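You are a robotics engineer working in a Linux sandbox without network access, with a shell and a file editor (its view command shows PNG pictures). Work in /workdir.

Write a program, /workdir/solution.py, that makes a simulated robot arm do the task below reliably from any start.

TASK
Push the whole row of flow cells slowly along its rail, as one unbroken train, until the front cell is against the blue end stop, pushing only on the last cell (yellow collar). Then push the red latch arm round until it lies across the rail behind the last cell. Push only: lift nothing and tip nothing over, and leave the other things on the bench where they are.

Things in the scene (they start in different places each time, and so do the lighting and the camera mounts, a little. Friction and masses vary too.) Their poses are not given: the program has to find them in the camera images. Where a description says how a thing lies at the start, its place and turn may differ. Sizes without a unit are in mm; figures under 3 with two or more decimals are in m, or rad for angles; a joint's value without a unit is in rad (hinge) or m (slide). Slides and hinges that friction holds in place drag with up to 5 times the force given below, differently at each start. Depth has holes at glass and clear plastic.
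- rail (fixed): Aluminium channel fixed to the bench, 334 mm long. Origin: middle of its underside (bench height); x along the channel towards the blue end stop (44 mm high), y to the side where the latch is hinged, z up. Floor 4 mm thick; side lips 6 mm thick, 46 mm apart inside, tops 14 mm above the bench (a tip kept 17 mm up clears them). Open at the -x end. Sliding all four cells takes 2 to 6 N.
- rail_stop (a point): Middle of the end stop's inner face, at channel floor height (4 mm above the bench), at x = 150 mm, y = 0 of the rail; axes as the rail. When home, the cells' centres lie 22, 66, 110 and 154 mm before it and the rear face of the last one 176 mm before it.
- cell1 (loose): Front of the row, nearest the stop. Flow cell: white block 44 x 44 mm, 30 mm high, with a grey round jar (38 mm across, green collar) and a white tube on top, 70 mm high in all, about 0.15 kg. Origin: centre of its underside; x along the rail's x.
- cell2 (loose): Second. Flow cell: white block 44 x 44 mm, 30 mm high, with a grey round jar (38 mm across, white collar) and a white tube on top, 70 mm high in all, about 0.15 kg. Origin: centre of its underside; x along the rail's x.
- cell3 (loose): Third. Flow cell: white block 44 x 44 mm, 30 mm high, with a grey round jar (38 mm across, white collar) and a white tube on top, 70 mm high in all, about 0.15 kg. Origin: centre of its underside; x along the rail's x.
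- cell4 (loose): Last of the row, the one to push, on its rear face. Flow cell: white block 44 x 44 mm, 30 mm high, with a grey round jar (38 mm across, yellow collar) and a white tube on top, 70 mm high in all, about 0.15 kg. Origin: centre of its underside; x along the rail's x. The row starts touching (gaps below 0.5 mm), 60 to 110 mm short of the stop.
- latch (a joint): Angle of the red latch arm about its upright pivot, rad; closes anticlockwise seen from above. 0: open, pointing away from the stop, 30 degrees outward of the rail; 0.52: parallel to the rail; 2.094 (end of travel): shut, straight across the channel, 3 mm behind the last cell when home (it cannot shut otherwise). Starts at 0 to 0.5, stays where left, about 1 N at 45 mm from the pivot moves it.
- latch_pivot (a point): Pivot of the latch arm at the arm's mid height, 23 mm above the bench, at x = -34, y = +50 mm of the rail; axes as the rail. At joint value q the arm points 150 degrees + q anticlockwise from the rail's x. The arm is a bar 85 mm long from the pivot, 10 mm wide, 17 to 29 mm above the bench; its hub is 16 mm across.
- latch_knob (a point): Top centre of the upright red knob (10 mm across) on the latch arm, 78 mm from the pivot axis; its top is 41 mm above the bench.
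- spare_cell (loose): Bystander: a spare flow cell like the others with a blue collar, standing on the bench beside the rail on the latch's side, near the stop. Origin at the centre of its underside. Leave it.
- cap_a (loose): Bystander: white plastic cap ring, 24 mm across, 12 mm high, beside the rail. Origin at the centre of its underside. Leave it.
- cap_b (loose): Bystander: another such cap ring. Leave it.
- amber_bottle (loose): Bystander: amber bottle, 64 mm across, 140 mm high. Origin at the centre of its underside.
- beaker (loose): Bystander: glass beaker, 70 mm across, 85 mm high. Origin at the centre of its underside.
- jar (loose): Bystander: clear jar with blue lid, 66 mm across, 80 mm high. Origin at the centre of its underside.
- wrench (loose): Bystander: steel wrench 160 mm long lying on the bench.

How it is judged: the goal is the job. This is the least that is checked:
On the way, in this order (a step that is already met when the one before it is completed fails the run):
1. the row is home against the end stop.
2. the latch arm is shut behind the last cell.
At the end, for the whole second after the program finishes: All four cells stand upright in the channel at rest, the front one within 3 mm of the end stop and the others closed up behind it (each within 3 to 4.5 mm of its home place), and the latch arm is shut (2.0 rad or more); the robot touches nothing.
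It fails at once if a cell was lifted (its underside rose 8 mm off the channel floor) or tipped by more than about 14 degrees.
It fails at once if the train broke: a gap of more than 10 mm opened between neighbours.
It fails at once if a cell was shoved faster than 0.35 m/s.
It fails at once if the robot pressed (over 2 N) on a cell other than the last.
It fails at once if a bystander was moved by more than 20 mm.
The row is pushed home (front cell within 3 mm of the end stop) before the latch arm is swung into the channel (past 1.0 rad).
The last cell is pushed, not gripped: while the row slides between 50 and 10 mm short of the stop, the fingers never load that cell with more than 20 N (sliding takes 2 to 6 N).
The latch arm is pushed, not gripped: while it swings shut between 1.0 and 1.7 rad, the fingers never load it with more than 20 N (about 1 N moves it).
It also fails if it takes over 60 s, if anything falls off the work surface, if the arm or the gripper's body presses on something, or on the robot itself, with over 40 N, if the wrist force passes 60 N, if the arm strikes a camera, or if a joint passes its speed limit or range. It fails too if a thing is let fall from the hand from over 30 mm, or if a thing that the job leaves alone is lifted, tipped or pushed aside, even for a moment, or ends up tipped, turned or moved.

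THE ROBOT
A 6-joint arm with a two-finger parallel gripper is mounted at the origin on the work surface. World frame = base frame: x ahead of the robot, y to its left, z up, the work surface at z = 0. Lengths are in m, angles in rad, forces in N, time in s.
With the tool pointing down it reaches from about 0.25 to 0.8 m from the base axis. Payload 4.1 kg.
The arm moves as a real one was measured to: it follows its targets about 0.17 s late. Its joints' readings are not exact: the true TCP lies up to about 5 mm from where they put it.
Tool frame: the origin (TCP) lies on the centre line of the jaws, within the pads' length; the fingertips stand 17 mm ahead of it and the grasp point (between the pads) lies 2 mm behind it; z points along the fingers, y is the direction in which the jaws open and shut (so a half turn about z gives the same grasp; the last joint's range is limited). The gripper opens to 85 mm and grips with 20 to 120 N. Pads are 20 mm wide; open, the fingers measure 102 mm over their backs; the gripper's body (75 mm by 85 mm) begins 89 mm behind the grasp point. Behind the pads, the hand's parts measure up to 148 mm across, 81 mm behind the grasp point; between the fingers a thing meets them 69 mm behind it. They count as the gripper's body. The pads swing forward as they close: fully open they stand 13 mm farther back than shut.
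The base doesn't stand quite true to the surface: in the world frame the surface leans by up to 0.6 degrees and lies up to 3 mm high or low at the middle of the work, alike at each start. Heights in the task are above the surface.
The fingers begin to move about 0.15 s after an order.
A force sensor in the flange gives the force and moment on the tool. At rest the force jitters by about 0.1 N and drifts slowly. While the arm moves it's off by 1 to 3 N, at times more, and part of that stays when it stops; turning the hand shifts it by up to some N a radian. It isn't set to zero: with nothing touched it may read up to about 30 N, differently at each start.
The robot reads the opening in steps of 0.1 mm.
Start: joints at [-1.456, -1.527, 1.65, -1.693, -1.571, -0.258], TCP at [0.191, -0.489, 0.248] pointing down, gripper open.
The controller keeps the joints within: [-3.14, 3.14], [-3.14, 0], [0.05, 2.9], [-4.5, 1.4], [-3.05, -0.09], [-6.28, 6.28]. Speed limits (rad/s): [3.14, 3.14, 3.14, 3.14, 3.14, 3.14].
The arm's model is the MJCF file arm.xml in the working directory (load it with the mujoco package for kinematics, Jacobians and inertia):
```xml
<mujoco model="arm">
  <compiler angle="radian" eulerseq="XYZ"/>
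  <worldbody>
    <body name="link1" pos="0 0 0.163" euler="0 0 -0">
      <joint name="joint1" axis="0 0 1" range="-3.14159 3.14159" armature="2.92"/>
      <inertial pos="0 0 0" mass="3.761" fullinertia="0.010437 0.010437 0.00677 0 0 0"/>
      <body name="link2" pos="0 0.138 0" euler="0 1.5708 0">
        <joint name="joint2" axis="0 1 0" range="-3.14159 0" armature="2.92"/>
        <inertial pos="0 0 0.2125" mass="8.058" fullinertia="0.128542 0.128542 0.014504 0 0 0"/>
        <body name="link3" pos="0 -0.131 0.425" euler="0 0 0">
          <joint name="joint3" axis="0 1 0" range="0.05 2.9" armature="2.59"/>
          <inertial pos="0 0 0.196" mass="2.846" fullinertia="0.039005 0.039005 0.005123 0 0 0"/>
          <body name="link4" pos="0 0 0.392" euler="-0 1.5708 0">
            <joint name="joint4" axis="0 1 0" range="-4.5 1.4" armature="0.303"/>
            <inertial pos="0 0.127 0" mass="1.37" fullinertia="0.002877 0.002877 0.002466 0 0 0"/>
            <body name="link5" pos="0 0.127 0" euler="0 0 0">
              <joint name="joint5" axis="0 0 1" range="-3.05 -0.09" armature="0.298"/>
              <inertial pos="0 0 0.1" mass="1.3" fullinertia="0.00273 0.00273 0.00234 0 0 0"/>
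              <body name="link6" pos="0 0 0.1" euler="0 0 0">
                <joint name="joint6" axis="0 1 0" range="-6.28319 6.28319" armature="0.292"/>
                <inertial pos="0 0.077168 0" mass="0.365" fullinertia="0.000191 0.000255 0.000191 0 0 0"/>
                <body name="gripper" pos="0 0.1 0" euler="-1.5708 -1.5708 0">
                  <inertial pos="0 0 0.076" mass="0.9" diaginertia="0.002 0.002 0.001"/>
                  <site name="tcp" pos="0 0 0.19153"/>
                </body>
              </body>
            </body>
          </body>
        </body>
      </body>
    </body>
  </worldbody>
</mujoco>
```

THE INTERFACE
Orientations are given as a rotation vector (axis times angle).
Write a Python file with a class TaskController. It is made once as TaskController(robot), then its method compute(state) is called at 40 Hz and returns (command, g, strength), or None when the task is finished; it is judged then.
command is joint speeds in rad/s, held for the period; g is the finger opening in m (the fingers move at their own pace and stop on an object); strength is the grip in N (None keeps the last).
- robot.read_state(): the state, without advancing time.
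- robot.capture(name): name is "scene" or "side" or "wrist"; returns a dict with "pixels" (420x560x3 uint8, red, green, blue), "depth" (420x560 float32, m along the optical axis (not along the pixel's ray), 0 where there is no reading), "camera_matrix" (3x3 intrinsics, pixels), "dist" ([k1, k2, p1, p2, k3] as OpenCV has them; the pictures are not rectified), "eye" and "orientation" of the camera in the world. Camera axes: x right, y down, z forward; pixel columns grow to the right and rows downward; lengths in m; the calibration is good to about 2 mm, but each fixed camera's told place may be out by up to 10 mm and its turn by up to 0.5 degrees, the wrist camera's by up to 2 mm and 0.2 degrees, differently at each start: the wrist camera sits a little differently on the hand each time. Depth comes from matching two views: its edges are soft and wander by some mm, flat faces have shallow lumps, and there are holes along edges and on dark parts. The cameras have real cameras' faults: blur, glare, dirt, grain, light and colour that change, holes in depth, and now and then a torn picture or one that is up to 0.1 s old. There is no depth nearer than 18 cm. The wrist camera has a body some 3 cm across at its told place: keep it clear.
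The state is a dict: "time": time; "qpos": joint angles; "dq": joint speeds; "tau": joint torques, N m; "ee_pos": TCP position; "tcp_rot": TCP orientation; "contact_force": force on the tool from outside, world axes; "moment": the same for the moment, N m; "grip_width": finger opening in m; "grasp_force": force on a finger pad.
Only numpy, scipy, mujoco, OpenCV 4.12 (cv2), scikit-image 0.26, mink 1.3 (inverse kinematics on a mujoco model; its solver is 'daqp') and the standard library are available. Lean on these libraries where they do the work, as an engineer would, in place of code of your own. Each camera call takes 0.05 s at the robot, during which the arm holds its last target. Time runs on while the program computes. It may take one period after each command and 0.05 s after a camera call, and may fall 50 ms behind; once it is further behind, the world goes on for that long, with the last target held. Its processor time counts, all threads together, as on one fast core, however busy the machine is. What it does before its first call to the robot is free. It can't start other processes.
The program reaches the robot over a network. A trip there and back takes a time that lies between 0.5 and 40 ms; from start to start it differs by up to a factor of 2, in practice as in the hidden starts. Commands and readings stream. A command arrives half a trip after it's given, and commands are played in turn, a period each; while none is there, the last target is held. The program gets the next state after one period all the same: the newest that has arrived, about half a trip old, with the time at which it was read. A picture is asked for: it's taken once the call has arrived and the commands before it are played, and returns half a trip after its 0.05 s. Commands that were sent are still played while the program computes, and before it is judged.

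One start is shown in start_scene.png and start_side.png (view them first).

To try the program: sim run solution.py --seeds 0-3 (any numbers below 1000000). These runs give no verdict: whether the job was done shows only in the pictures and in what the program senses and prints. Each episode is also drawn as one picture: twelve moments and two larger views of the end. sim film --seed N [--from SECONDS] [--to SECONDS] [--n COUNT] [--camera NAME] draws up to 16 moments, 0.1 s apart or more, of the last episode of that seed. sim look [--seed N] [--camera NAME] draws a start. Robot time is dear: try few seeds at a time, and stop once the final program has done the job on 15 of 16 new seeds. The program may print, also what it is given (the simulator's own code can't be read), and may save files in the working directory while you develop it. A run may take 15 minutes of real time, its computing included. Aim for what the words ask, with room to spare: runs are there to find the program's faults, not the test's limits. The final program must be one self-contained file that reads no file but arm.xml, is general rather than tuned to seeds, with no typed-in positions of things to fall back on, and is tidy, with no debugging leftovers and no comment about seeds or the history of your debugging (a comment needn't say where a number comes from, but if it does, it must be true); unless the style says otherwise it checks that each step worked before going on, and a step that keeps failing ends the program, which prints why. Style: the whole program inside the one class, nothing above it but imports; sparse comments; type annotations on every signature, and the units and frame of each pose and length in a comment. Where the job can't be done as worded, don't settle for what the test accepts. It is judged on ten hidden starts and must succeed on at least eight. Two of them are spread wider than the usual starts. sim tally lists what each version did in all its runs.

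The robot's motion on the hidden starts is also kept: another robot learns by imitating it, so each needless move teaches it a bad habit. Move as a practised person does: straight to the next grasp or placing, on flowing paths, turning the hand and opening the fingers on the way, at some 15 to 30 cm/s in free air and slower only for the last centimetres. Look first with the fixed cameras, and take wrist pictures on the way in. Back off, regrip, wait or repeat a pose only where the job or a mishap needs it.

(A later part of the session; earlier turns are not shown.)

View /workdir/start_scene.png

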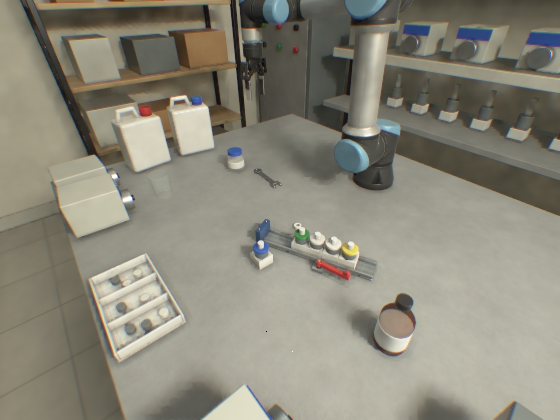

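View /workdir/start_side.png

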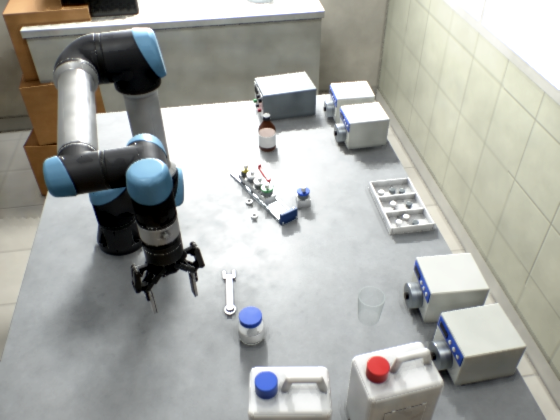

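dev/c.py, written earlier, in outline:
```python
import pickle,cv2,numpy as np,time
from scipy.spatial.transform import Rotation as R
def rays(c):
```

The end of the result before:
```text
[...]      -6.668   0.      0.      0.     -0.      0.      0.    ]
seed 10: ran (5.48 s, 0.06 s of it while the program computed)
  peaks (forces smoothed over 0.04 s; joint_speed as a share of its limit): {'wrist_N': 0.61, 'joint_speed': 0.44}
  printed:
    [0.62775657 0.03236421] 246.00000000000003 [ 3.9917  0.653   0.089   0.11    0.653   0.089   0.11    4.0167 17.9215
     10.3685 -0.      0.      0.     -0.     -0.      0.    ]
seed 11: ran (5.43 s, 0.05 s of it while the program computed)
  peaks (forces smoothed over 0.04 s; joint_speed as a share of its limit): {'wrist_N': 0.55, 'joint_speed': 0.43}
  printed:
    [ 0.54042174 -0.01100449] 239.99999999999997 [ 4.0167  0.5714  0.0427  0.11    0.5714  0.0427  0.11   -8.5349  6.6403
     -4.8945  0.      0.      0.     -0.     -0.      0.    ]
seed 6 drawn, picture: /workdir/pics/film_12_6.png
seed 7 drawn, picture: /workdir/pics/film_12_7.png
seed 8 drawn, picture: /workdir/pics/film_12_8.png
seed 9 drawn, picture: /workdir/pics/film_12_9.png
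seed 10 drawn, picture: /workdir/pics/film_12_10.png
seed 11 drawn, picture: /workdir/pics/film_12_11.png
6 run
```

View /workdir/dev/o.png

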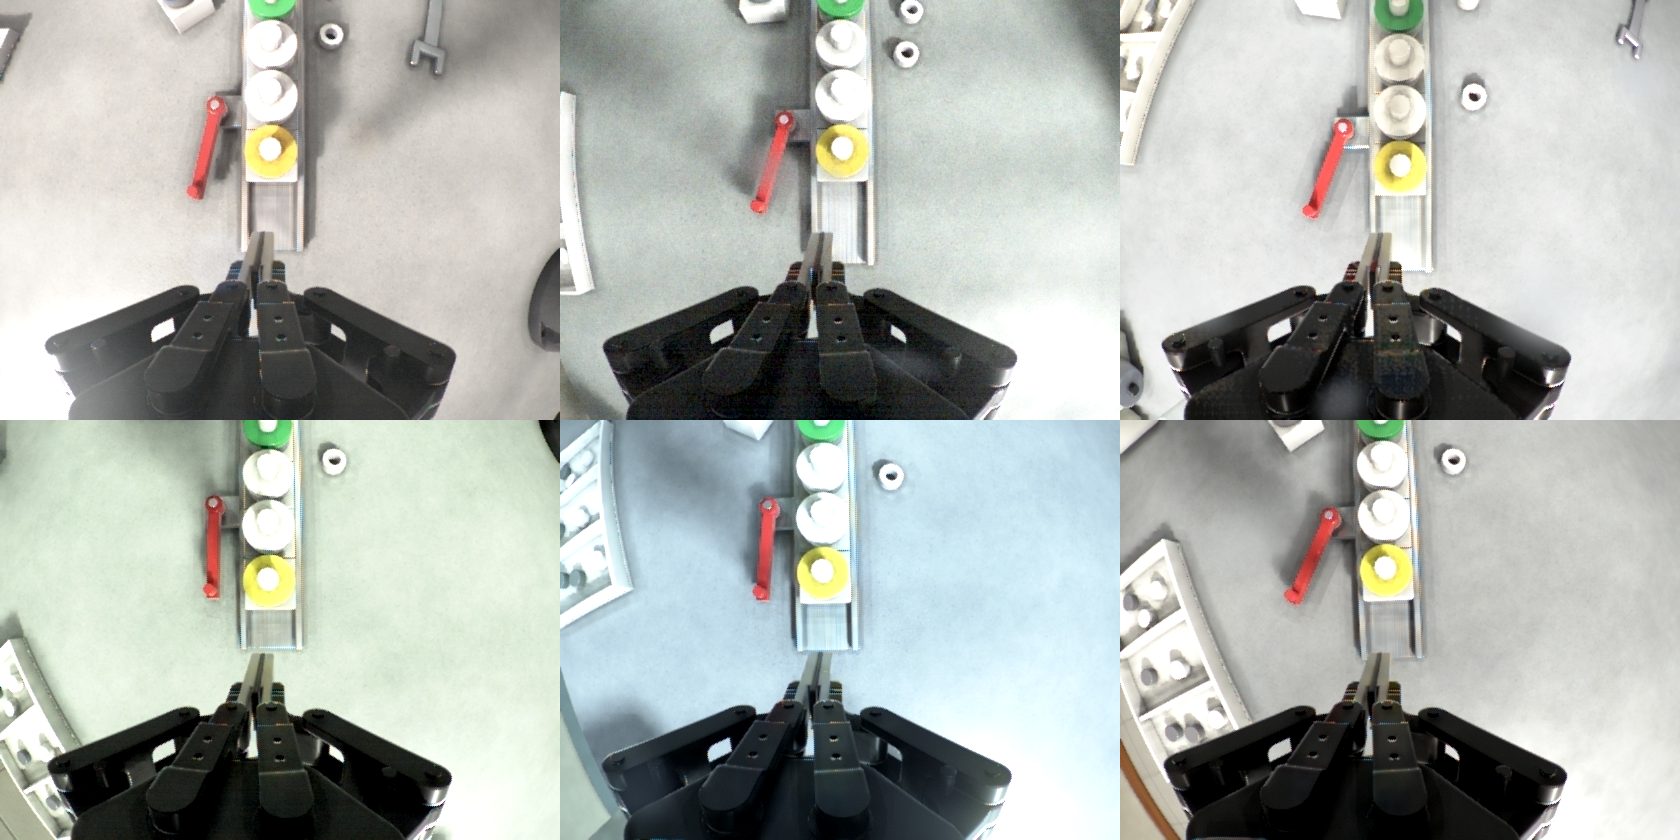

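```bash
cd /workdir; cat > dev/v4.py <<'E'
import pickle,cv2,numpy as np,glob,sys
sys.path.insert(0,'dev')
from c import *
np.set_printoptions(suppress=True,linewidth=160)
a=[];b=[]
for f in sorted(glob.glob('dev/w_*.pkl')):
    d=pickle.load(open(f,'rb'))
    for c,st in d['w']:
        r,P,h,pl,hsv,g=prep(c)
        y=(hsv[...,0]>30)&(hsv[...,0]<75)&(hsv[...,1]>.35)&(c['depth']>0)&(h>.03)&(h<.08)
        rd=((hsv[...,0]+20)%360<40)&(hsv[...,1]>.45)&(c['depth']>0)&(h<.05)
        print(f,pl.round(4),(pl@[*d['coarse'][0],1]).round(4),np.mean(P[y],0).round(4),np.median(h[y]).round(4),np.median(h[rd]).round(4),np.median(hsv[y],0),np.median(hsv[rd],0))
    s=np.s_[0:260,160:340]
    hh=cv2.applyColorMap(np.clip((h+.01)/.09*255,0,255).astype('u1'),cv2.COLORMAP_TURBO);hh[c['depth']==0]=0
    a.append(cv2.resize(c['pixels'][s][...,::-1],None,fx=2.6,fy=2.6,interpolation=cv2.INTER_CUBIC));b.append(cv2.resize(hh[s],None,fx=2.6,fy=2.6,interpolation=0))
cv2.imwrite('dev/o.png',np.vstack([np.hstack(a[:4]),np.hstack(b[:4])]))
L=d['log'];print(np.c_[L[:,0],(L[:,1:4]-L[:,4:7])*1e3,L[:,7:10]][::4].round(2))
E
python3 dev/v4.py
```

View /workdir/dev/o.png

```text
dev/w_424_-29.pkl [-0.002  -0.0028 -0.0022] -0.0029 [ 0.4206 -0.0395  0.0555] 0.0587 0.0291 [58.87802     0.48046452  1.1860465 ] [359.00092     0.5507517   1.0852718]
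dev/w_424_-29.pkl [-0.002  -0.0028 -0.0021] -0.0029 [ 0.4206 -0.0394  0.0555] 0.0587 0.0291 [58.160374    0.48524687  1.1915869 ] [358.93417     0.5510658   1.0860324]
dev/w_424_-29.pkl [-0.002  -0.0027 -0.0021] -0.0029 [ 0.4205 -0.0393  0.0554] 0.0587 0.0291 [57.346016    0.48908246  1.191583  ] [358.96606      0.55379415   1.0845003 ]
dev/w_517_31.pkl [-0.0013  0.0005 -0.002 ] -0.0027 [0.5016 0.0254 0.0559] 0.0586 0.0292 [48.88744     0.51423633  1.2667879 ] [356.8755       0.56164706   1.1176696 ]
dev/w_517_31.pkl [-0.0013  0.0005 -0.0021] -0.0027 [0.5017 0.0257 0.0558] 0.0587 0.0292 [49.700645    0.50965214  1.2454667 ] [357.31042      0.56133944   1.1028672 ]
dev/w_517_31.pkl [-0.0013  0.0005 -0.002 ] -0.0027 [0.5017 0.0258 0.0557] 0.0586 0.0293 [49.472496    0.50832653  1.2628169 ] [358.14453     0.5636685   1.1092783]
dev/w_518_42.pkl [-0.0037 -0.0005 -0.0015] -0.0034 [0.5045 0.0415 0.0544] 0.0585 0.0291 [54.260635    0.50533265  1.109072  ] [1.0049909 0.6075356 1.0876514]
dev/w_518_42.pkl [-0.0037 -0.0004 -0.0015] -0.0034 [0.5046 0.0415 0.0545] 0.0586 0.0291 [53.254314   0.5098535  1.1149355] [0.9707446  0.61451954 1.0950543 ]
dev/w_518_42.pkl [-0.0037 -0.0005 -0.0015] -0.0034 [0.5045 0.0416 0.0547] 0.0585 0.029 [52.54787    0.5164067  1.117677 ] [0.9576259 0.6180234 1.0966651]
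dev/w_540_-11.pkl [-0.0043  0.0014 -0.0003] -0.0026 [ 0.5363 -0.01    0.0553] 0.0581 0.0289 [52.913933   0.4982552  1.1340952] [1.5922372  0.6496519  0.83028066]
dev/w_540_-11.pkl [-0.0043  0.0014 -0.0003] -0.0026 [ 0.5363 -0.01    0.0551] 0.0581 0.0289 [53.332504   0.4912252  1.1351148] [1.289551   0.64755577 0.8202641 ]
dev/w_540_-11.pkl [-0.0042  0.0015 -0.0003] -0.0026 [ 0.5363 -0.01    0.0552] 0.0581 0.0289 [52.32434    0.4949596  1.146456 ] [1.6738777  0.65330136 0.8261639 ]
dev/w_615_194.pkl [-0.0031  0.0019 -0.0012] -0.0028 [0.6138 0.1885 0.0554] 0.0583 0.0288 [47.112507    0.57188225  1.2898169 ] [0.85591805 0.6519564  1.0028808 ]
dev/w_615_194.pkl [-0.0031  0.0018 -0.0012] -0.0028 [0.6139 0.1886 0.0555] 0.0584 0.0289 [47.03584     0.56630385  1.2797496 ] [0.85544896 0.65210617 1.0171471 ]
dev/w_615_194.pkl [-0.0031  0.0018 -0.0012] -0.0028 [0.6139 0.1886 0.0555] 0.0583 0.0289 [46.922363   0.5616927  1.2806507] [0.8665092 0.6501318 1.0177627]
dev/w_627_32.pkl [-0.0007 -0.001  -0.0059] -0.0064 [0.6222 0.0248 0.0523] 0.0588 0.029 [58.163296    0.55982214  1.304509  ] [1.263005   0.6484241  0.99490905]
dev/w_627_32.pkl [-0.0008 -0.0009 -0.0059] -0.0064 [0.6221 0.0247 0.0522] 0.0588 0.029 [58.133904   0.5586889  1.3049316] [1.2533987  0.64916146 0.9932239 ]
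dev/w_627_32.pkl [-0.0009 -0.001  -0.0058] -0.0064 [0.6222 0.0247 0.0522] 0.0588 0.029 [58.942783   0.5518364  1.2862604] [1.3098502  0.6456299  0.99097276]
[[  0.     0.     0.     0.     3.31  16.89   9.84]
 [  0.25   1.57   1.97  -0.05   3.16  16.74   9.75]
 [  0.35   5.9    7.39  -0.16   2.9   16.53   9.85]
 [  0.45  11.64  14.56  -0.29   2.87  16.11   9.35]
 [  0.55  17.68  22.14  -0.43   2.37  16.44   9.86]
 [  0.65  23.64  29.7   -0.62   2.46  15.74   9.49]
 [  0.75  29.39  37.05  -0.83   3.29  16.25   9.79]
 [  0.85  34.84  44.09  -1.08   2.94  16.57   9.27]
 [  0.95  39.94  50.73  -1.39   2.98  16.06   8.93]
 [  1.05  44.6   56.87  -1.76   3.14  16.     9.62]
 [  1.15  48.74  62.39  -2.25   2.77  15.94  10.65]
 [  1.25  52.25  67.15  -2.85   3.29  16.91   9.28]
 [  1.35  55.06  71.01  -3.61   2.97  16.77   9.83]
 [  1.45  57.08  73.88  -4.59   2.92  16.01   9.76]
 [  1.55  58.27  75.6   -5.68   2.71  16.58   8.99]
 [  1.65  58.55  76.12  -7.1    2.69  17.42   9.63]
 [  1.75  57.88  75.37  -8.71   2.65  17.53  10.56]
 [  1.85  56.25  73.34 -10.47   3.19  16.93   9.88]
 [  1.95  53.69  70.07 -12.35   2.62  17.84   9.71]
 [  2.05  50.28  65.63 -14.25   3.6   18.23  10.02]
 [  2.15  46.13  60.18 -16.1    4.69  17.63  10.2 ]
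 [  2.25  41.39  53.93 -17.79   4.    17.51   9.88]
 [  2.35  36.23  47.14 -19.28   4.32  17.4    9.51]
 [  2.45  30.87  40.07 -20.44   3.45  17.62  10.39]
 [  2.55  25.47  33.   -21.24   4.27  17.79  10.91]
 [  2.65  20.3   26.19 -21.56   4.18  17.69   9.2 ]
 [  2.75  15.48  19.91 -21.36   3.88  17.69   8.83]
 [  2.85  11.2   14.34 -20.57   3.69  18.15   9.95]
 [  2.95   7.58   9.67 -19.15   4.02  18.69   9.67]
 [  3.05   4.7    5.97 -17.06   3.96  18.29   9.44]
 [  3.15   2.61   3.29 -14.3    3.47  17.47  10.14]
 [  3.25   1.25   1.56 -10.94   3.47  18.1   10.06]
 [  3.35   0.52   0.6   -6.92   4.01  17.93   9.47]
 [  3.45   0.22   0.2   -3.07   4.11  17.62   9.5 ]
 [  3.55   0.1    0.06  -1.04   4.27  18.08   9.72]
 [  3.73   0.01   0.01  -0.13   4.28  17.94   9.96]
 [  3.92   0.    -0.    -0.02   4.3   17.51  10.53]]
```

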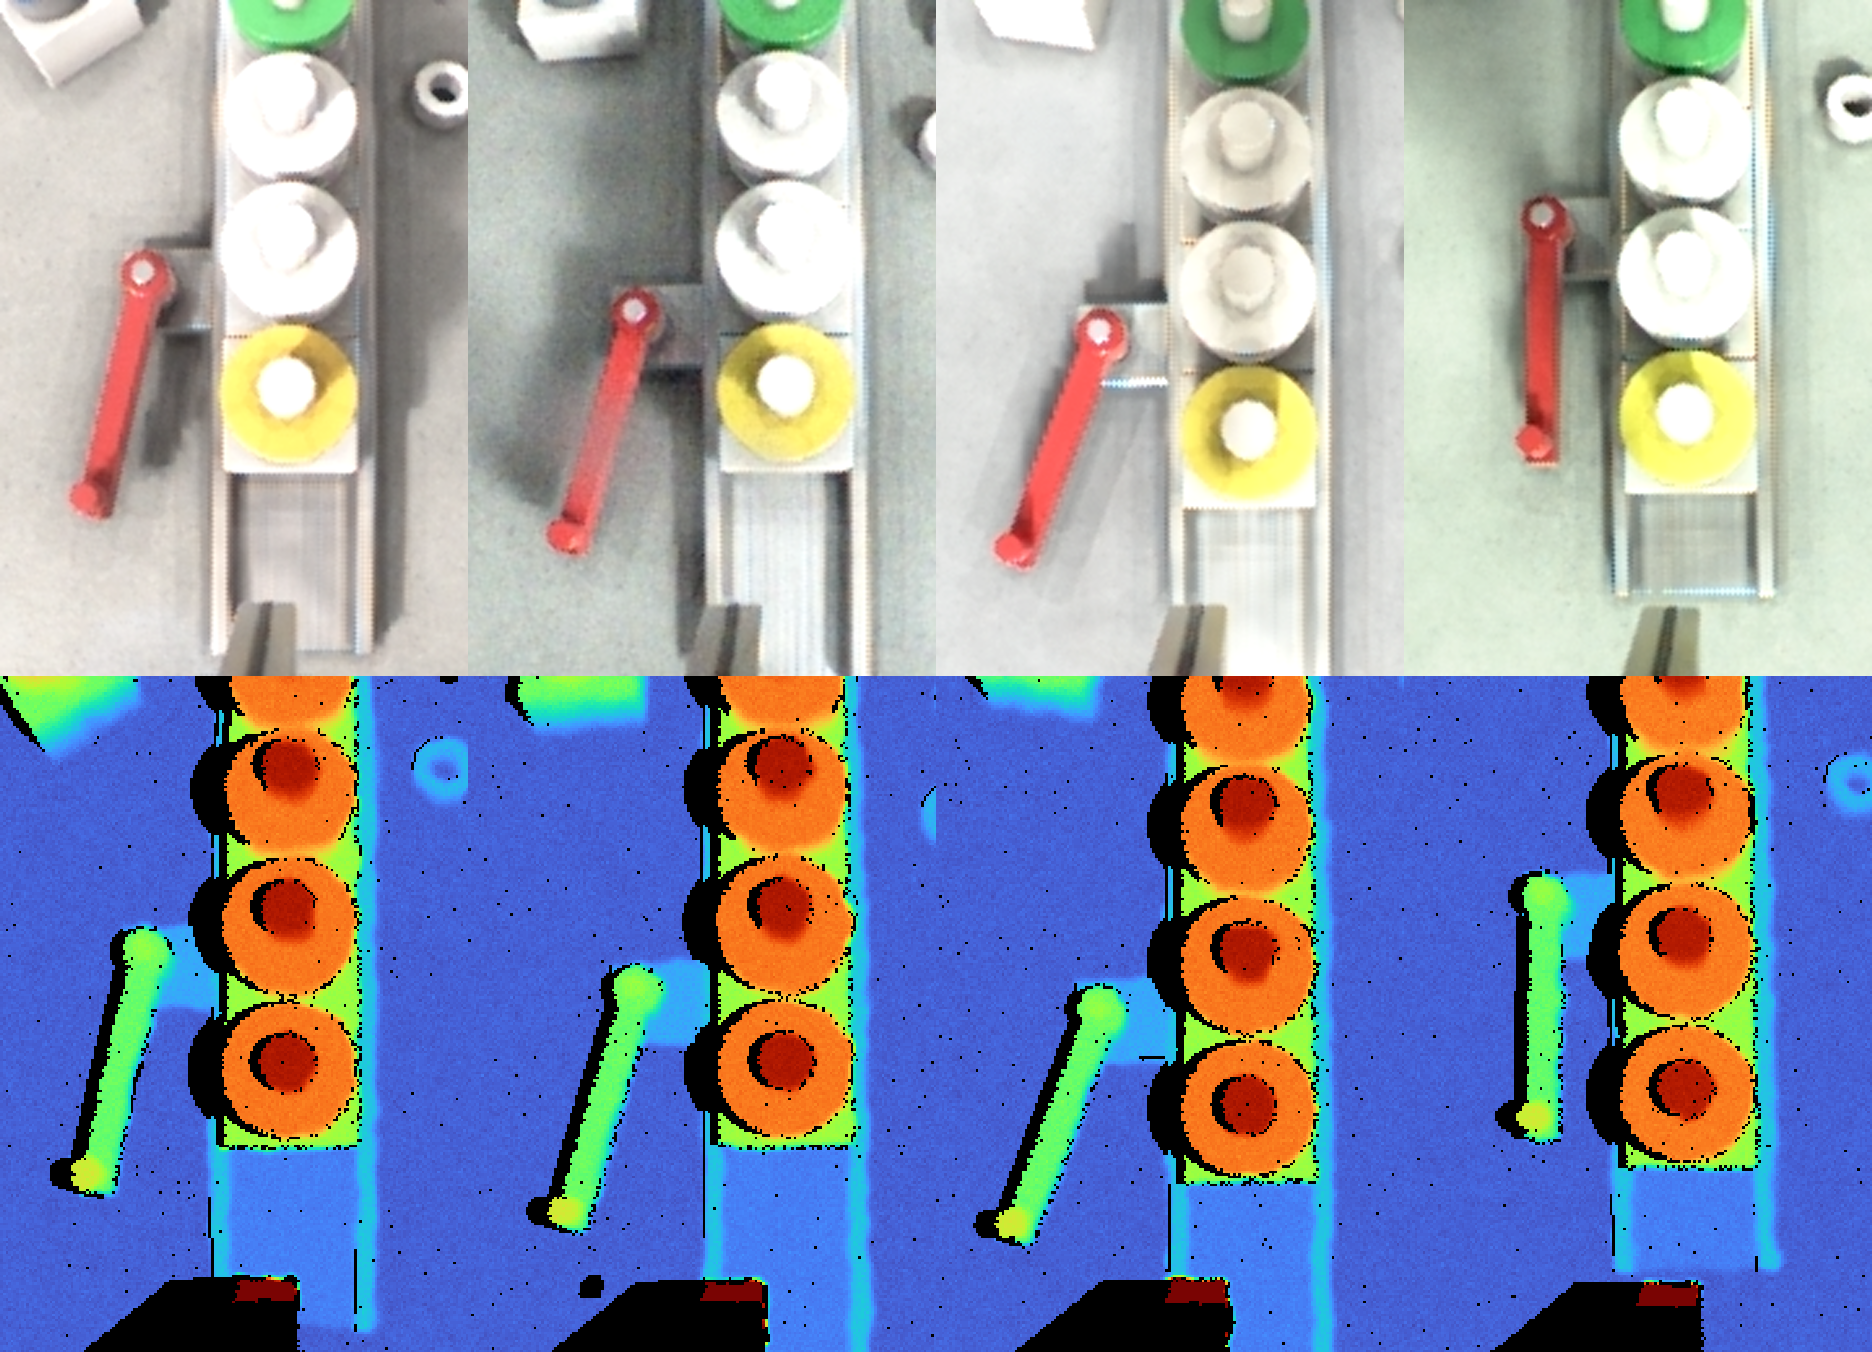

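```bash
cd /workdir; cat > solution.py <<'E'
from collections import deque
from typing import Any, Generator, NamedTuple, Optional

import cv2
import mink
import mujoco
import numpy as np
from scipy.interpolate import BSpline
from scipy.optimize import least_squares
from scipy.spatial.transform import Rotation, Slerp


class TaskController:
    """Pushes the row of flow cells home with shut fingers, then sweeps the latch shut.

    Units are m, rad, s and N. Frames: "world" is the robot's base frame; "rail" has its origin
    under the middle of the rail, x towards the end stop, y to the latch's side and z up from the
    bench. The "tip" is the point midway between the ends of the shut fingers.
    """

    Command = tuple[np.ndarray, float, float]  # joint speeds (rad/s), opening (m), grip (N)
    Steps = Generator[Command, None, Any]

    class Failure(Exception):
        """A step did not work."""

    class View(NamedTuple):
        eye: np.ndarray  # m, world
        rays: np.ndarray  # per pixel, world, of unit depth
        points: np.ndarray  # per pixel, m, world; NaN without depth
        height: np.ndarray  # per pixel, m above the bench; NaN without depth
        hsv: np.ndarray  # per pixel, balanced on the bench's grey; hue in degrees
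        bench: np.ndarray  # (a, b, c) of the plane z = a x + b y + c, m, world

    # The parts: m and rad, rail frame.
    PITCH = 0.044
    COLLAR_TOP = 0.058
    COLLAR_RADIUS = 0.0205
    LAST_HOME = -0.004  # x of the last cell's centre when the row is home
    PIVOT = np.array([-0.034, 0.050])
    HUB_RADIUS = 0.008
    ARM_LENGTH = 0.085
    ARM_HALF_WIDTH = 0.005
    ARM_OPEN = np.radians(150.0)  # the arm's heading at joint value 0
    LATCH_SHUT = 2.094
    YELLOW, GREEN, RED = (25.0, 80.0), (85.0, 175.0), (335.0, 380.0)  # hue ranges, degrees

    # The hand: m and rad, tool frame.
    TIP = np.array([0.0, 0.0, 0.017])
    PAD_HALF_WIDTH = 0.010
    LEAN = np.radians(10.0)  # tip first, so it meets the block low and the hand clears the jar
    GRIP = 20.0  # N

    # The tip's route: m, rail frame.
    TRAVEL_Z = 0.25
    LOOK_Z = 0.13
    HOP_Z = 0.056
    PUSH_Z = 0.017
    SWEEP_Z = 0.021
    SWEEP_RADIUS = 0.055  # from the pivot, along the arm
    RUN_UP = 0.014  # free way between coming down and touching
    CREEP_ZONE = 0.003  # the last of the way to a stop is felt for
    OVERTRAVEL = 0.005  # how far beyond a stop's seen place it is felt for

    # Speeds in m/s.
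    FAST, NEAR, SWEEP, PUSH, GLIDE, CREEP = 0.30, 0.17, 0.09, 0.04, 0.022, 0.007
    ACCELERATION = 0.7  # m/s^2
    PERIOD = 0.025  # s
    BUMP_FORCE = 18.0  # N, over the reading in free air
    SEAT_FORCE = 3.5  # N, over the drag of the thing pushed
    TRIES = 3

    def __init__(self, robot: Any) -> None:
        model = mujoco.MjModel.from_xml_path("arm.xml")
        self.robot = robot
        self.arm = mink.Configuration(model)  # holds the joint targets sent so far
        self.tcp_task = mink.FrameTask("tcp", "site", position_cost=1.0, orientation_cost=0.3)
        self.limits = [
            mink.ConfigurationLimit(model),
            mink.VelocityLimit(model, {model.joint(i).name: 2.2 for i in range(model.njnt)}),
        ]
        self.state: dict[str, Any] = {}
        self.forces: deque[np.ndarray] = deque(maxlen=24)  # N, world
        self.free_force = np.zeros(3)  # N, world
        self.tip = np.zeros(3)  # commanded, m, world
        self.turn = Rotation.identity()  # commanded, tool to world
        self.speed = 0.0  # commanded, m/s
        self.origin = np.zeros(3)  # of the rail, m, world
        self.axes = Rotation.identity()  # rail to world
        self.last_x = 0.0  # the last cell's centre, m, rail
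        self.latch = 0.0  # joint value, rad
        self.steps = self._job()

    def compute(self, state: dict[str, Any]) -> Optional[Command]:
        self.state = state
        self.forces.append(np.asarray(state["contact_force"]))
        try:
            return next(self.steps, None)
        except self.Failure as failure:
            print(f"Stopped: {failure}.")
            return None

    # The job

    def _job(self) -> Steps:
        self.arm.update(np.asarray(self.state["qpos"]))
        self.turn = Rotation.from_rotvec(self.state["tcp_rot"])
        self.tip = self.state["ee_pos"] + self.turn.apply(self.TIP)
        self.free_force = self.forces[-1]

        self._locate_roughly()
        yield from self._approach()
        yield from self._look(first=True)

        for _ in range(self.TRIES):
            if (yield from self._push_row()):
                break
            yield from self._withdraw()
            if self._row_is_home():
                break
        else:
            raise self.Failure(f"the row stays {self._shortfall() * 1e3:.0f} mm short of the stop")

        for _ in range(self.TRIES):
            yield from self._sweep_latch()
            yield from self._withdraw()
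            if not self._row_is_home():
                raise self.Failure(f"the row is {self._shortfall() * 1e3:.0f} mm off the stop")
            if self.latch > self.LATCH_SHUT - 0.06:
                print(f"Done: the row is home and the latch is at {self.latch:.2f} rad.")
                return
        raise self.Failure(f"the latch will not shut beyond {self.latch:.2f} rad")

    def _shortfall(self) -> float:
        """The row's way to the stop, m."""
        return self.LAST_HOME - self.last_x

    def _row_is_home(self) -> bool:
        return abs(self._shortfall()) < 0.003

    def _touch_x(self, centre: float) -> float:
        """The tip's x when touching the rear of a cell with this centre x; both m, rail."""
        return centre - self.PITCH / 2 - self.PAD_HALF_WIDTH

    def _approach(self) -> Steps:
        """Flies over the bystanders and starts down behind the last cell."""
        x = self._touch_x(self.last_x) - self.RUN_UP  # m, rail
        route = [[x, 0.0, self.TRAVEL_Z, self.FAST], [x, 0.0, self.LOOK_Z, self.NEAR]]
        if not (yield from self._follow(route, self.GLIDE, degree=2)):
            raise self.Failure("the hand met something on its way to the rail")

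    def _push_row(self) -> Steps:
        """Returns whether the row was felt to meet the stop at the place where the stop is."""
        start, home = self._touch_x(self.last_x), self._touch_x(self.LAST_HOME)  # m, rail
        end = max(home - self.CREEP_ZONE, start + 0.001)
        route = [
            [start - self.RUN_UP, 0.0, 0.075, self.NEAR],
            [start - self.RUN_UP, 0.0, 0.045, self.NEAR],
            [start - self.RUN_UP, 0.0, self.PUSH_Z, self.PUSH],
            [start - 0.002, 0.0, self.PUSH_Z, self.GLIDE],
            [start, 0.0, self.PUSH_Z, self.GLIDE],
            [min(start + 0.012, (start + end) / 2), 0.0, self.PUSH_Z, self.PUSH],
            [end, 0.0, self.PUSH_Z, self.PUSH],
        ]
        if not (yield from self._follow(route, self.CREEP)):
            return False
        met = yield from self._seat()
        return met is not None and abs(met - home) < 0.004

    def _sweep_latch(self) -> Steps:
        """Hops over the latch arm and pushes it round to the end of its travel."""
        x, y, z = self._to_rail(self.tip)  # m, rail
        first = self.latch - self.RUN_UP / self.SWEEP_RADIUS
        last = self.LATCH_SHUT - self.CREEP_ZONE / self.SWEEP_RADIUS
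        values = np.linspace(first, last, int((last - first) / 0.2) + 2)
        arc = [[*self._behind_arm(value), self.SWEEP_Z, self.SWEEP] for value in values]
        arc[1][3] = arc[-1][3] = self.PUSH
        route = [
            [x - 0.010, y, z + 0.004, self.NEAR],
            [x - 0.018, y, max(z, self.HOP_Z), self.NEAR],
            [*arc[0][:2], self.HOP_Z, self.NEAR],
            *arc,
        ]
        if (yield from self._follow(route, self.CREEP)):
            yield from self._seat()

    def _behind_arm(self, value: float) -> np.ndarray:
        """The tip's x, y (m, rail) when pushing the arm at this joint value (rad)."""
        cos, sin = np.cos(self.ARM_OPEN + value), np.sin(self.ARM_OPEN + value)
        offset = self.ARM_HALF_WIDTH + self.PAD_HALF_WIDTH
        return self.PIVOT + self.SWEEP_RADIUS * np.array([cos, sin]) + offset * np.array([sin, -cos])

    def _withdraw(self) -> Steps:
        """Lets go, rises and looks at what was done."""
        x, y, z = self._to_rail(self.tip)  # m, rail
        route = [[x - 0.012, y, z + 0.004, self.NEAR], [x - 0.012, y, self.LOOK_Z - 0.02, self.NEAR]]
        yield from self._follow(route, 0.0, guarded=False)
        yield from self._look(first=False)

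    def _look(self, first: bool) -> Steps:
        """Measures with the wrist camera, gliding on down once the lagging arm has slowed."""
        for tries_left in reversed(range(2 * self.TRIES)):
            for _ in range(11):
                yield self._command(self.tip - [0.0, 0.0, self.speed * self.PERIOD], self.turn)
            self.free_force = np.median(list(self.forces)[-6:], axis=0)
            try:
                self._measure(self._view("wrist"), first)
                return
            except self.Failure:
                if not tries_left:
                    raise
                self.speed = 0.0

    # Motion

    def _to_rail(self, points: np.ndarray) -> np.ndarray:
        """Points in m, from the world frame to the rail frame."""
        return (points - self.origin) @ self.axes.as_matrix()

    def _command(self, tip: np.ndarray, turn: Rotation) -> Command:
        """One period's command towards a tip position (m, world) and a turn (tool to world)."""
        self.tip, self.turn = tip, turn
        self.tcp_task.set_target(mink.SE3.from_rotation_and_translation(
            mink.SO3.from_matrix(turn.as_matrix()), tip - turn.apply(self.TIP)))
        speeds = mink.solve_ik(self.arm, [self.tcp_task], self.PERIOD, "daqp", 1e-8, limits=self.limits)
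        self.arm.integrate_inplace(speeds, self.PERIOD)
        return speeds, 0.0, self.GRIP

    def _follow(self, route: list[list[float]], end_speed: float, guarded: bool = True) -> Steps:
        """Flows along a route with rounded corners, turning the hand into line with the rail.

        Rows are x, y, z of the tip (m, rail) and the top speed there (m/s). Returns False if
        the hand bumped into something.
        """
        control = np.array([[*self._to_rail(self.tip), route[0][3]], *route])
        spans = len(control) - 2
        knots = np.r_[0, 0, np.arange(spans + 1), spans, spans]
        samples = BSpline(knots, control, 2)(np.linspace(0, spans, 80 * spans))
        path = self.origin + self.axes.apply(samples[:, :3])  # m, world
        times, lengths = self._schedule(path, samples[:, 3], end_speed)

        lined_up = self.axes * Rotation.from_euler("xy", [np.pi, -self.LEAN])
        ticks = np.linspace(0.0, times[-1], max(round(times[-1] / self.PERIOD), 1) + 1)[1:]
        tips = np.column_stack([np.interp(ticks, times, column) for column in path.T])
        share = np.interp(ticks, times, lengths / lengths[-1])
        turns = Slerp([0, 1], Rotation.concatenate([self.turn, lined_up]))(share)
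        for tip, turn in zip(tips, turns):
            if guarded and np.linalg.norm(self.forces[-1] - self.free_force) > self.BUMP_FORCE:
                self.speed = 0.0
                return False
            yield self._command(tip, turn)
        self.speed = end_speed
        return True

    def _schedule(self, path: np.ndarray, top: np.ndarray, end_speed: float) -> tuple[np.ndarray, np.ndarray]:
        """Time (s) and way covered (m) at each point of a path (m, world) with top speeds (m/s)."""
        steps = np.maximum(np.linalg.norm(np.diff(path, axis=0), axis=1), 1e-9)
        lengths = np.r_[0.0, np.cumsum(steps)]
        bend = np.linalg.norm(np.gradient(np.gradient(path, lengths, axis=0), lengths, axis=0), axis=1)
        squared = np.minimum(top ** 2, self.ACCELERATION / np.maximum(bend, 1e-6))
        squared[[0, -1]] = self.speed ** 2, end_speed ** 2
        gain = 2 * self.ACCELERATION * lengths
        squared = np.minimum.accumulate(squared - gain) + gain
        squared = np.minimum.accumulate((squared + gain)[::-1])[::-1] - gain
        speeds = np.sqrt(np.maximum(squared, 1e-10))
        return np.r_[0.0, np.cumsum(2 * steps / (speeds[1:] + speeds[:-1]))], lengths

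    def _seat(self) -> Steps:
        """Creeps along the rail until the force rises; returns the tip's x there (m, rail) or None."""
        ahead = self.axes.apply([1.0, 0.0, 0.0])  # world
        drag = np.median(self.forces, axis=0)
        step = self.CREEP * self.PERIOD
        self.speed = 0.0
        for _ in range(round((self.CREEP_ZONE + self.OVERTRAVEL) / step)):
            if (drag - self.forces[-1]) @ ahead > self.SEAT_FORCE:
                return self._to_rail(self.state["ee_pos"] + self.turn.apply(self.TIP))[0]
            yield self._command(self.tip + step * ahead, self.turn)
        return None

    # Vision

    def _view(self, camera: str) -> View:
        shot = self.robot.capture(camera)
        rows, columns = shot["depth"].shape
        grid = np.dstack(np.meshgrid(np.arange(1.5, columns, 4), np.arange(1.5, rows, 4)))
        flat = cv2.undistortPoints(grid.reshape(-1, 1, 2), np.array(shot["camera_matrix"]), np.array(shot["dist"]))
        rays = Rotation.from_rotvec(shot["orientation"]).apply(np.c_[flat[:, 0], np.ones(len(flat))])
        rays = cv2.resize(rays.reshape(*grid.shape[:2], 3).astype(np.float32), (columns, rows))
        eye = np.asarray(shot["eye"], np.float32)
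        points = eye + rays * np.where(shot["depth"] > 0, shot["depth"], np.float32("nan"))[..., None]

        sparse, colours = points[::5, ::5], shot["pixels"][::5, ::5]
        low = (np.abs(sparse[..., 2]) < 0.03) & (np.hypot(sparse[..., 0], sparse[..., 1]) < 0.9)
        if low.sum() < 300:
            raise self.Failure(f"the {camera} camera does not see the bench")
        design, z = np.c_[sparse[low][:, :2], np.ones(low.sum())], sparse[low][:, 2]
        keep = np.ones(len(z), bool)
        for _ in range(4):
            bench = np.linalg.lstsq(design[keep], z[keep], rcond=None)[0].astype(np.float32)
            error = np.abs(z - design @ bench)
            keep = error <= 3 * np.median(error)
        height = points[..., 2] - bench[0] * points[..., 0] - bench[1] * points[..., 1] - bench[2]

        grey = np.maximum(np.median(colours[low], axis=0), 1.0).astype(np.float32)
        balanced = cv2.GaussianBlur(shot["pixels"], (0, 0), 0.8) / grey
        return self.View(eye, rays, points, height, cv2.cvtColor(balanced, cv2.COLOR_RGB2HSV), bench)

    @staticmethod
    def _coloured(hsv: np.ndarray, hues: tuple[float, float]) -> np.ndarray:
        return ((hsv[..., 0] - hues[0]) % 360 < hues[1] - hues[0]) & (hsv[..., 1] > 0.27)

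    def _set_rail(self, view: View, origin: np.ndarray, heading: float) -> None:
        """Lays the rail frame on the bench at origin (x, y; m, world) and heading (rad, world)."""
        up = np.array([-view.bench[0], -view.bench[1], 1.0])
        self.origin = np.r_[origin, view.bench @ np.r_[origin, 1.0]]
        self.axes = Rotation.align_vectors(
            [up, [np.cos(heading), np.sin(heading), 0.0]], [[0, 0, 1], [1, 0, 0]], [np.inf, 1.0])[0]

    def _locate_roughly(self) -> None:
        """Sets a provisional rail frame, under the last cell, from a fixed camera."""
        for camera in ("scene", "side") * self.TRIES:
            try:
                view = self._view(camera)
                self._set_rail(view, *self._find_row(view))
                return
            except self.Failure:
                continue
        raise self.Failure("neither fixed camera shows the row of cells")

    def _find_row(self, view: View) -> tuple[np.ndarray, float]:
        """The yellow collar's x, y (m, world) and the heading (rad, world) of the row before it."""
        tops = (view.height > 0.043) & (view.height < 0.082)
        tops &= np.hypot(view.points[..., 0], view.points[..., 1]) < 0.9
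        points, hsv = view.points[tops][:, :2], view.hsv[tops]
        yellow = np.zeros(tops.shape, np.uint8)
        yellow[tops] = self._coloured(hsv, self.YELLOW)
        labels = cv2.connectedComponents(cv2.dilate(yellow, None))[1][tops] * yellow[tops]
        strength = np.bincount(labels, weights=hsv[:, 1] ** 2, minlength=1)[1:]
        headings = np.radians(np.arange(360.0))
        for label in np.argsort(-strength)[:4] + 1:
            if (labels == label).sum() < 12:
                continue
            centre = points[labels == label].mean(axis=0)
            near = points[np.linalg.norm(points - centre, axis=1) < 4 * self.PITCH] - centre
            near = near[::len(near) // 500 + 1]
            along = near @ np.array([np.cos(headings), np.sin(headings)])
            across = near @ np.array([-np.sin(headings), np.cos(headings)])
            best = np.argmax(((along > self.PITCH / 2) * np.exp(-(across / 0.02) ** 2)).sum(axis=0))
            cells = np.round(along[np.abs(across[:, best]) < self.PITCH / 2, best] / self.PITCH)
            if all((cells == index).sum() >= 5 for index in range(4)):
                return centre.astype(float), headings[best]
        raise self.Failure("no row of cells with a yellow collar at its end is in sight")

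    def _fit_row(self, view: View) -> tuple[np.ndarray, float]:
        """Fits four circles to the collars' outline; returns as _find_row does."""
        centre, heading = self._find_row(view)
        tops = cv2.medianBlur((view.height > self.COLLAR_TOP - 0.006).astype(np.uint8), 3)
        pixels = np.vstack(cv2.findContours(tops, cv2.RETR_EXTERNAL, cv2.CHAIN_APPROX_NONE)[0])[::2, 0]
        rays = view.rays[pixels[:, 1], pixels[:, 0]]
        level = view.bench @ np.r_[centre, 1.0] + self.COLLAR_TOP  # m, world
        outline = view.eye[:2] + rays[:, :2] * ((level - view.eye[2]) / rays[:, 2:])  # m, world

        def off_circles(row: np.ndarray, points: np.ndarray) -> np.ndarray:
            centres = row[:2] + np.outer(np.arange(4) * self.PITCH, [np.cos(row[2]), np.sin(row[2])])
            return np.linalg.norm(points[:, None] - centres, axis=2).min(axis=1) - self.COLLAR_RADIUS

        guess = np.r_[centre, heading]
        outline = outline[np.abs(off_circles(guess, outline)) < 0.010]
        if len(outline) < 80:
            raise self.Failure("too little of the collars is in sight")
        fit = least_squares(off_circles, guess, args=(outline,), loss="cauchy", f_scale=0.0015,
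                            x_scale=[0.001, 0.001, 0.01], max_nfev=15)
        if np.mean(np.abs(fit.fun) < 0.002) < 0.7:
            raise self.Failure("the collars do not look like a closed row")
        return fit.x[:2], fit.x[2]

    def _measure(self, view: View, first: bool) -> None:
        """Updates the row's place and the latch's angle; the first look also fixes the rail frame."""
        centre, heading = self._fit_row(view)
        band = (view.height > 0.022) & (view.height < 0.045)
        red = self._coloured(view.hsv[band], self.RED)
        if first:
            self._set_rail(view, centre, heading)
            shift = self._find_pivot(self._to_rail(view.points[band])[:, :2], red) - self.PIVOT[0]
            self._set_rail(view, centre + shift * np.array([np.cos(heading), np.sin(heading)]), heading)
        self.last_x = self._to_rail(np.r_[centre, self.origin[2]])[0]
        if first and not 0.04 < self._shortfall() < 0.135:
            raise self.Failure("the row and the latch do not fit the rail")

        arm = self._to_rail(view.points[band][red])[:, :2] - self.PIVOT  # m, rail axes, from the pivot
        reach = np.linalg.norm(arm, axis=1)
        arm = arm[(reach > 0.035) & (reach < self.ARM_LENGTH)]
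        if len(arm) < 40:
            raise self.Failure("the latch arm is not in sight")
        values = (np.arctan2(arm[:, 1], arm[:, 0]) - self.ARM_OPEN + 1.0) % (2 * np.pi) - 1.0
        self.latch = float(np.median(values))

    def _find_pivot(self, points: np.ndarray, red: np.ndarray) -> float:
        """The open latch's pivot x, from x, y of the points at its height; m, rail axes at the last cell."""
        beside = (points[:, 1] > 0.033) & (points[:, 1] < 0.12) & (np.abs(points[:, 0] - 0.02) < 0.12)
        if (beside & red).sum() < 100:
            raise self.Failure("the latch arm is not in sight")
        line = cv2.fitLine(points[beside & red].astype(np.float32), cv2.DIST_L2, 0, 0.01, 0.01).ravel()
        axis, middle = line[:2] * np.sign(line[0]), line[2:]  # the axis points at the hub
        along, across = (points[beside] - middle) @ axis, (points[beside] - middle) @ [-axis[1], axis[0]]
        on_arm = (np.abs(across) < self.ARM_HALF_WIDTH) & (np.abs(along) < 0.07)
        if on_arm.sum() < 100:
            raise self.Failure("the latch arm is not a straight bar")
        free_end, hub_end = np.percentile(along[on_arm], [0.5, 99.5])
        pivot = middle + axis * (free_end + self.ARM_LENGTH + hub_end - self.HUB_RADIUS) / 2
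        length_error = hub_end - free_end - self.ARM_LENGTH - self.HUB_RADIUS
        if abs(length_error) > 0.006 or abs(pivot[1] - self.PIVOT[1]) > 0.005:
            raise self.Failure("the latch arm's size or place is not as it should be")
        return float(pivot[0])
E
sed -i 's/self.GLIDE, degree=2)/self.GLIDE)/' solution.py
cat > dev/off.py <<'E'
import sys,glob,pickle,time,numpy as np
sys.path.insert(0,'.')
from solution import TaskController as T
np.set_printoptions(suppress=True,precision=4,linewidth=160)
class Rb:
    def capture(s,n): return s.d[n]
rb=Rb()
for f in sorted(glob.glob('dev/[gw]_*.pkl')):
    d=pickle.load(open(f,'rb'));rb.d=d;t=T(rb);print(f)
    for n in('scene','side'):
        t0=time.process_time()
        try: v=t._view(n);c,h=t._find_row(v);print('  ',n,c,round(np.degrees(h)),round(time.process_time()-t0,3))
        except T.Failure as e: print('  ',n,e)
    for w,st in d.get('w',[]):
        d['wrist']=w;t0=time.process_time()
        try:
            v=t._view('wrist');t._measure(v,True);dt=time.process_time()-t0
            v=t._view('scene');B=(v.height>.11)&(v.height<.15)&(np.abs(v.points[...,1])<.5)&(v.points[...,0]>.25)&(v.points[...,0]<.85);b=t._to_rail(v.points[B]);
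            print('   wrist',t.origin+t.axes.apply([t.last_x,0,0]),t.axes.as_euler('xyz',degrees=True),round(t._shortfall(),4),round(t.latch,3),round(dt,3),b[np.argmin(np.hypot(b[:,0]+.09,b[:,1]-.08))] if len(b) else '')
        except T.Failure as e: print('   wrist',e)
E
OMP_NUM_THREADS=1 OPENBLAS_NUM_THREADS=1 python3 dev/off.py
```

```text
dev/g_0.pkl
   scene [ 0.4927 -0.027 ] 244 0.088
   side [ 0.5014 -0.0452] 244 0.051
dev/g_1.pkl
   scene [0.5973 0.1383] 299 0.019
   side [0.5935 0.1247] 294 0.037
dev/g_2.pkl
   scene [ 0.5615 -0.0475] 239 0.021
   side [ 0.5621 -0.0542] 239 0.021
dev/g_3.pkl
   scene [ 0.4496 -0.0076] 276 0.022
   side [ 0.4418 -0.0256] 277 0.022
dev/g_4.pkl
   scene [0.5342 0.2031] 258 0.04
   side [0.5203 0.1962] 257 0.02
dev/g_5.pkl
   scene [0.5699 0.1858] 244 0.021
   side [0.56   0.1739] 244 0.024
dev/w_424_-29.pkl
   scene [ 0.4203 -0.0328] 289 0.069
   side [ 0.4076 -0.0416] 288 0.017
   wrist [ 0.4216 -0.039  -0.0029] [ -0.1609  -0.1395 -72.1399] 0.0749 0.32 0.032 [-0.4996  0.1918  0.115 ]
   wrist [ 0.4215 -0.039  -0.0029] [ -0.1563  -0.1362 -72.0531] 0.0757 0.321 0.057 [-0.5001  0.1926  0.115 ]
   wrist [ 0.4216 -0.0391 -0.0029] [ -0.1517  -0.1278 -72.0421] 0.0754 0.324 0.025 [-0.4997  0.1926  0.1149]
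dev/w_517_31.pkl
   scene [0.515  0.0277] 262 0.074
   side [0.5077 0.0189] 262 0.019
   wrist [ 0.5018  0.0254 -0.0027] [ -0.0645   0.0009 -97.5283] 0.0616 0.236 0.028 [-0.4337  0.2637  0.1143]
   wrist [ 0.5018  0.0254 -0.0027] [ -0.0705  -0.0056 -97.523 ] 0.0612 0.237 0.028 [-0.4332  0.2637  0.1143]
   wrist [ 0.502   0.0256 -0.0027] [ -0.0769   0.0085 -97.6542] 0.0614 0.243 0.028 [-0.434   0.2627  0.1143]
dev/w_518_42.pkl
   scene [0.515  0.0389] 289 0.068
   side [0.5016 0.0194] 288 0.021
   wrist [ 0.5048  0.0427 -0.0034] [ -0.21     0.029  -71.6173] 0.0676 0.168 0.035 [-0.2717  0.3866  0.1113]
   wrist [ 0.5048  0.0426 -0.0034] [ -0.2094   0.0389 -71.604 ] 0.0676 0.168 0.034 [-0.2718  0.3867  0.1113]
   wrist [ 0.5048  0.0426 -0.0034] [ -0.2105   0.0243 -71.533 ] 0.0675 0.165 0.029 [-0.2712  0.387   0.1113]
dev/w_540_-11.pkl
   scene [ 0.5366 -0.0143] 241 0.059
   side [ 0.5355 -0.0272] 239 0.02
   wrist [ 0.5369 -0.0092 -0.0026] [  -0.2527   -0.067  -119.532 ] 0.1036 0.526 0.029 [0.044  0.3945 0.1119]
   wrist [ 0.537  -0.009  -0.0026] [  -0.249    -0.057  -119.5423] 0.1041 0.53 0.028 [0.0437 0.3945 0.1119]
   wrist [ 0.537  -0.0092 -0.0026] [  -0.2472   -0.0584 -119.4957] 0.1033 0.531 0.03 [0.0446 0.3944 0.1119]
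dev/w_615_194.pkl
   scene [0.6131 0.1919] 253 0.022
   side [0.6014 0.1907] 255 0.02
   wrist [ 0.6145  0.1885 -0.0028] [  -0.1921    0.0437 -107.0921] 0.0966 0.467 0.031 [-0.317   0.1284  0.114 ]
   wrist [ 0.6144  0.1885 -0.0028] [  -0.1926    0.0401 -107.0424] 0.0963 0.468 0.029 [-0.3167  0.1286  0.114 ]
   wrist [ 0.6144  0.1885 -0.0028] [  -0.1939    0.038  -107.0339] 0.0964 0.468 0.03 [-0.3168  0.1287  0.114 ]
dev/w_627_32.pkl
   scene [0.6236 0.0295] 247 0.069
   side [0.6131 0.0288] 248 0.02
   wrist [ 0.6224  0.0242 -0.0064] [  -0.0109   -0.0758 -111.767 ] 0.0849 0.079 0.028 [0.1671 0.3039 0.1179]
   wrist [ 0.6223  0.0243 -0.0064] [  -0.0129   -0.0851 -111.719 ] 0.0846 0.078 0.029 [0.1677 0.3038 0.1179]
   wrist [ 0.6224  0.0242 -0.0064] [  -0.0164   -0.0898 -111.7009] 0.0849 0.077 0.028 [0.1674 0.3036 0.1179]
```

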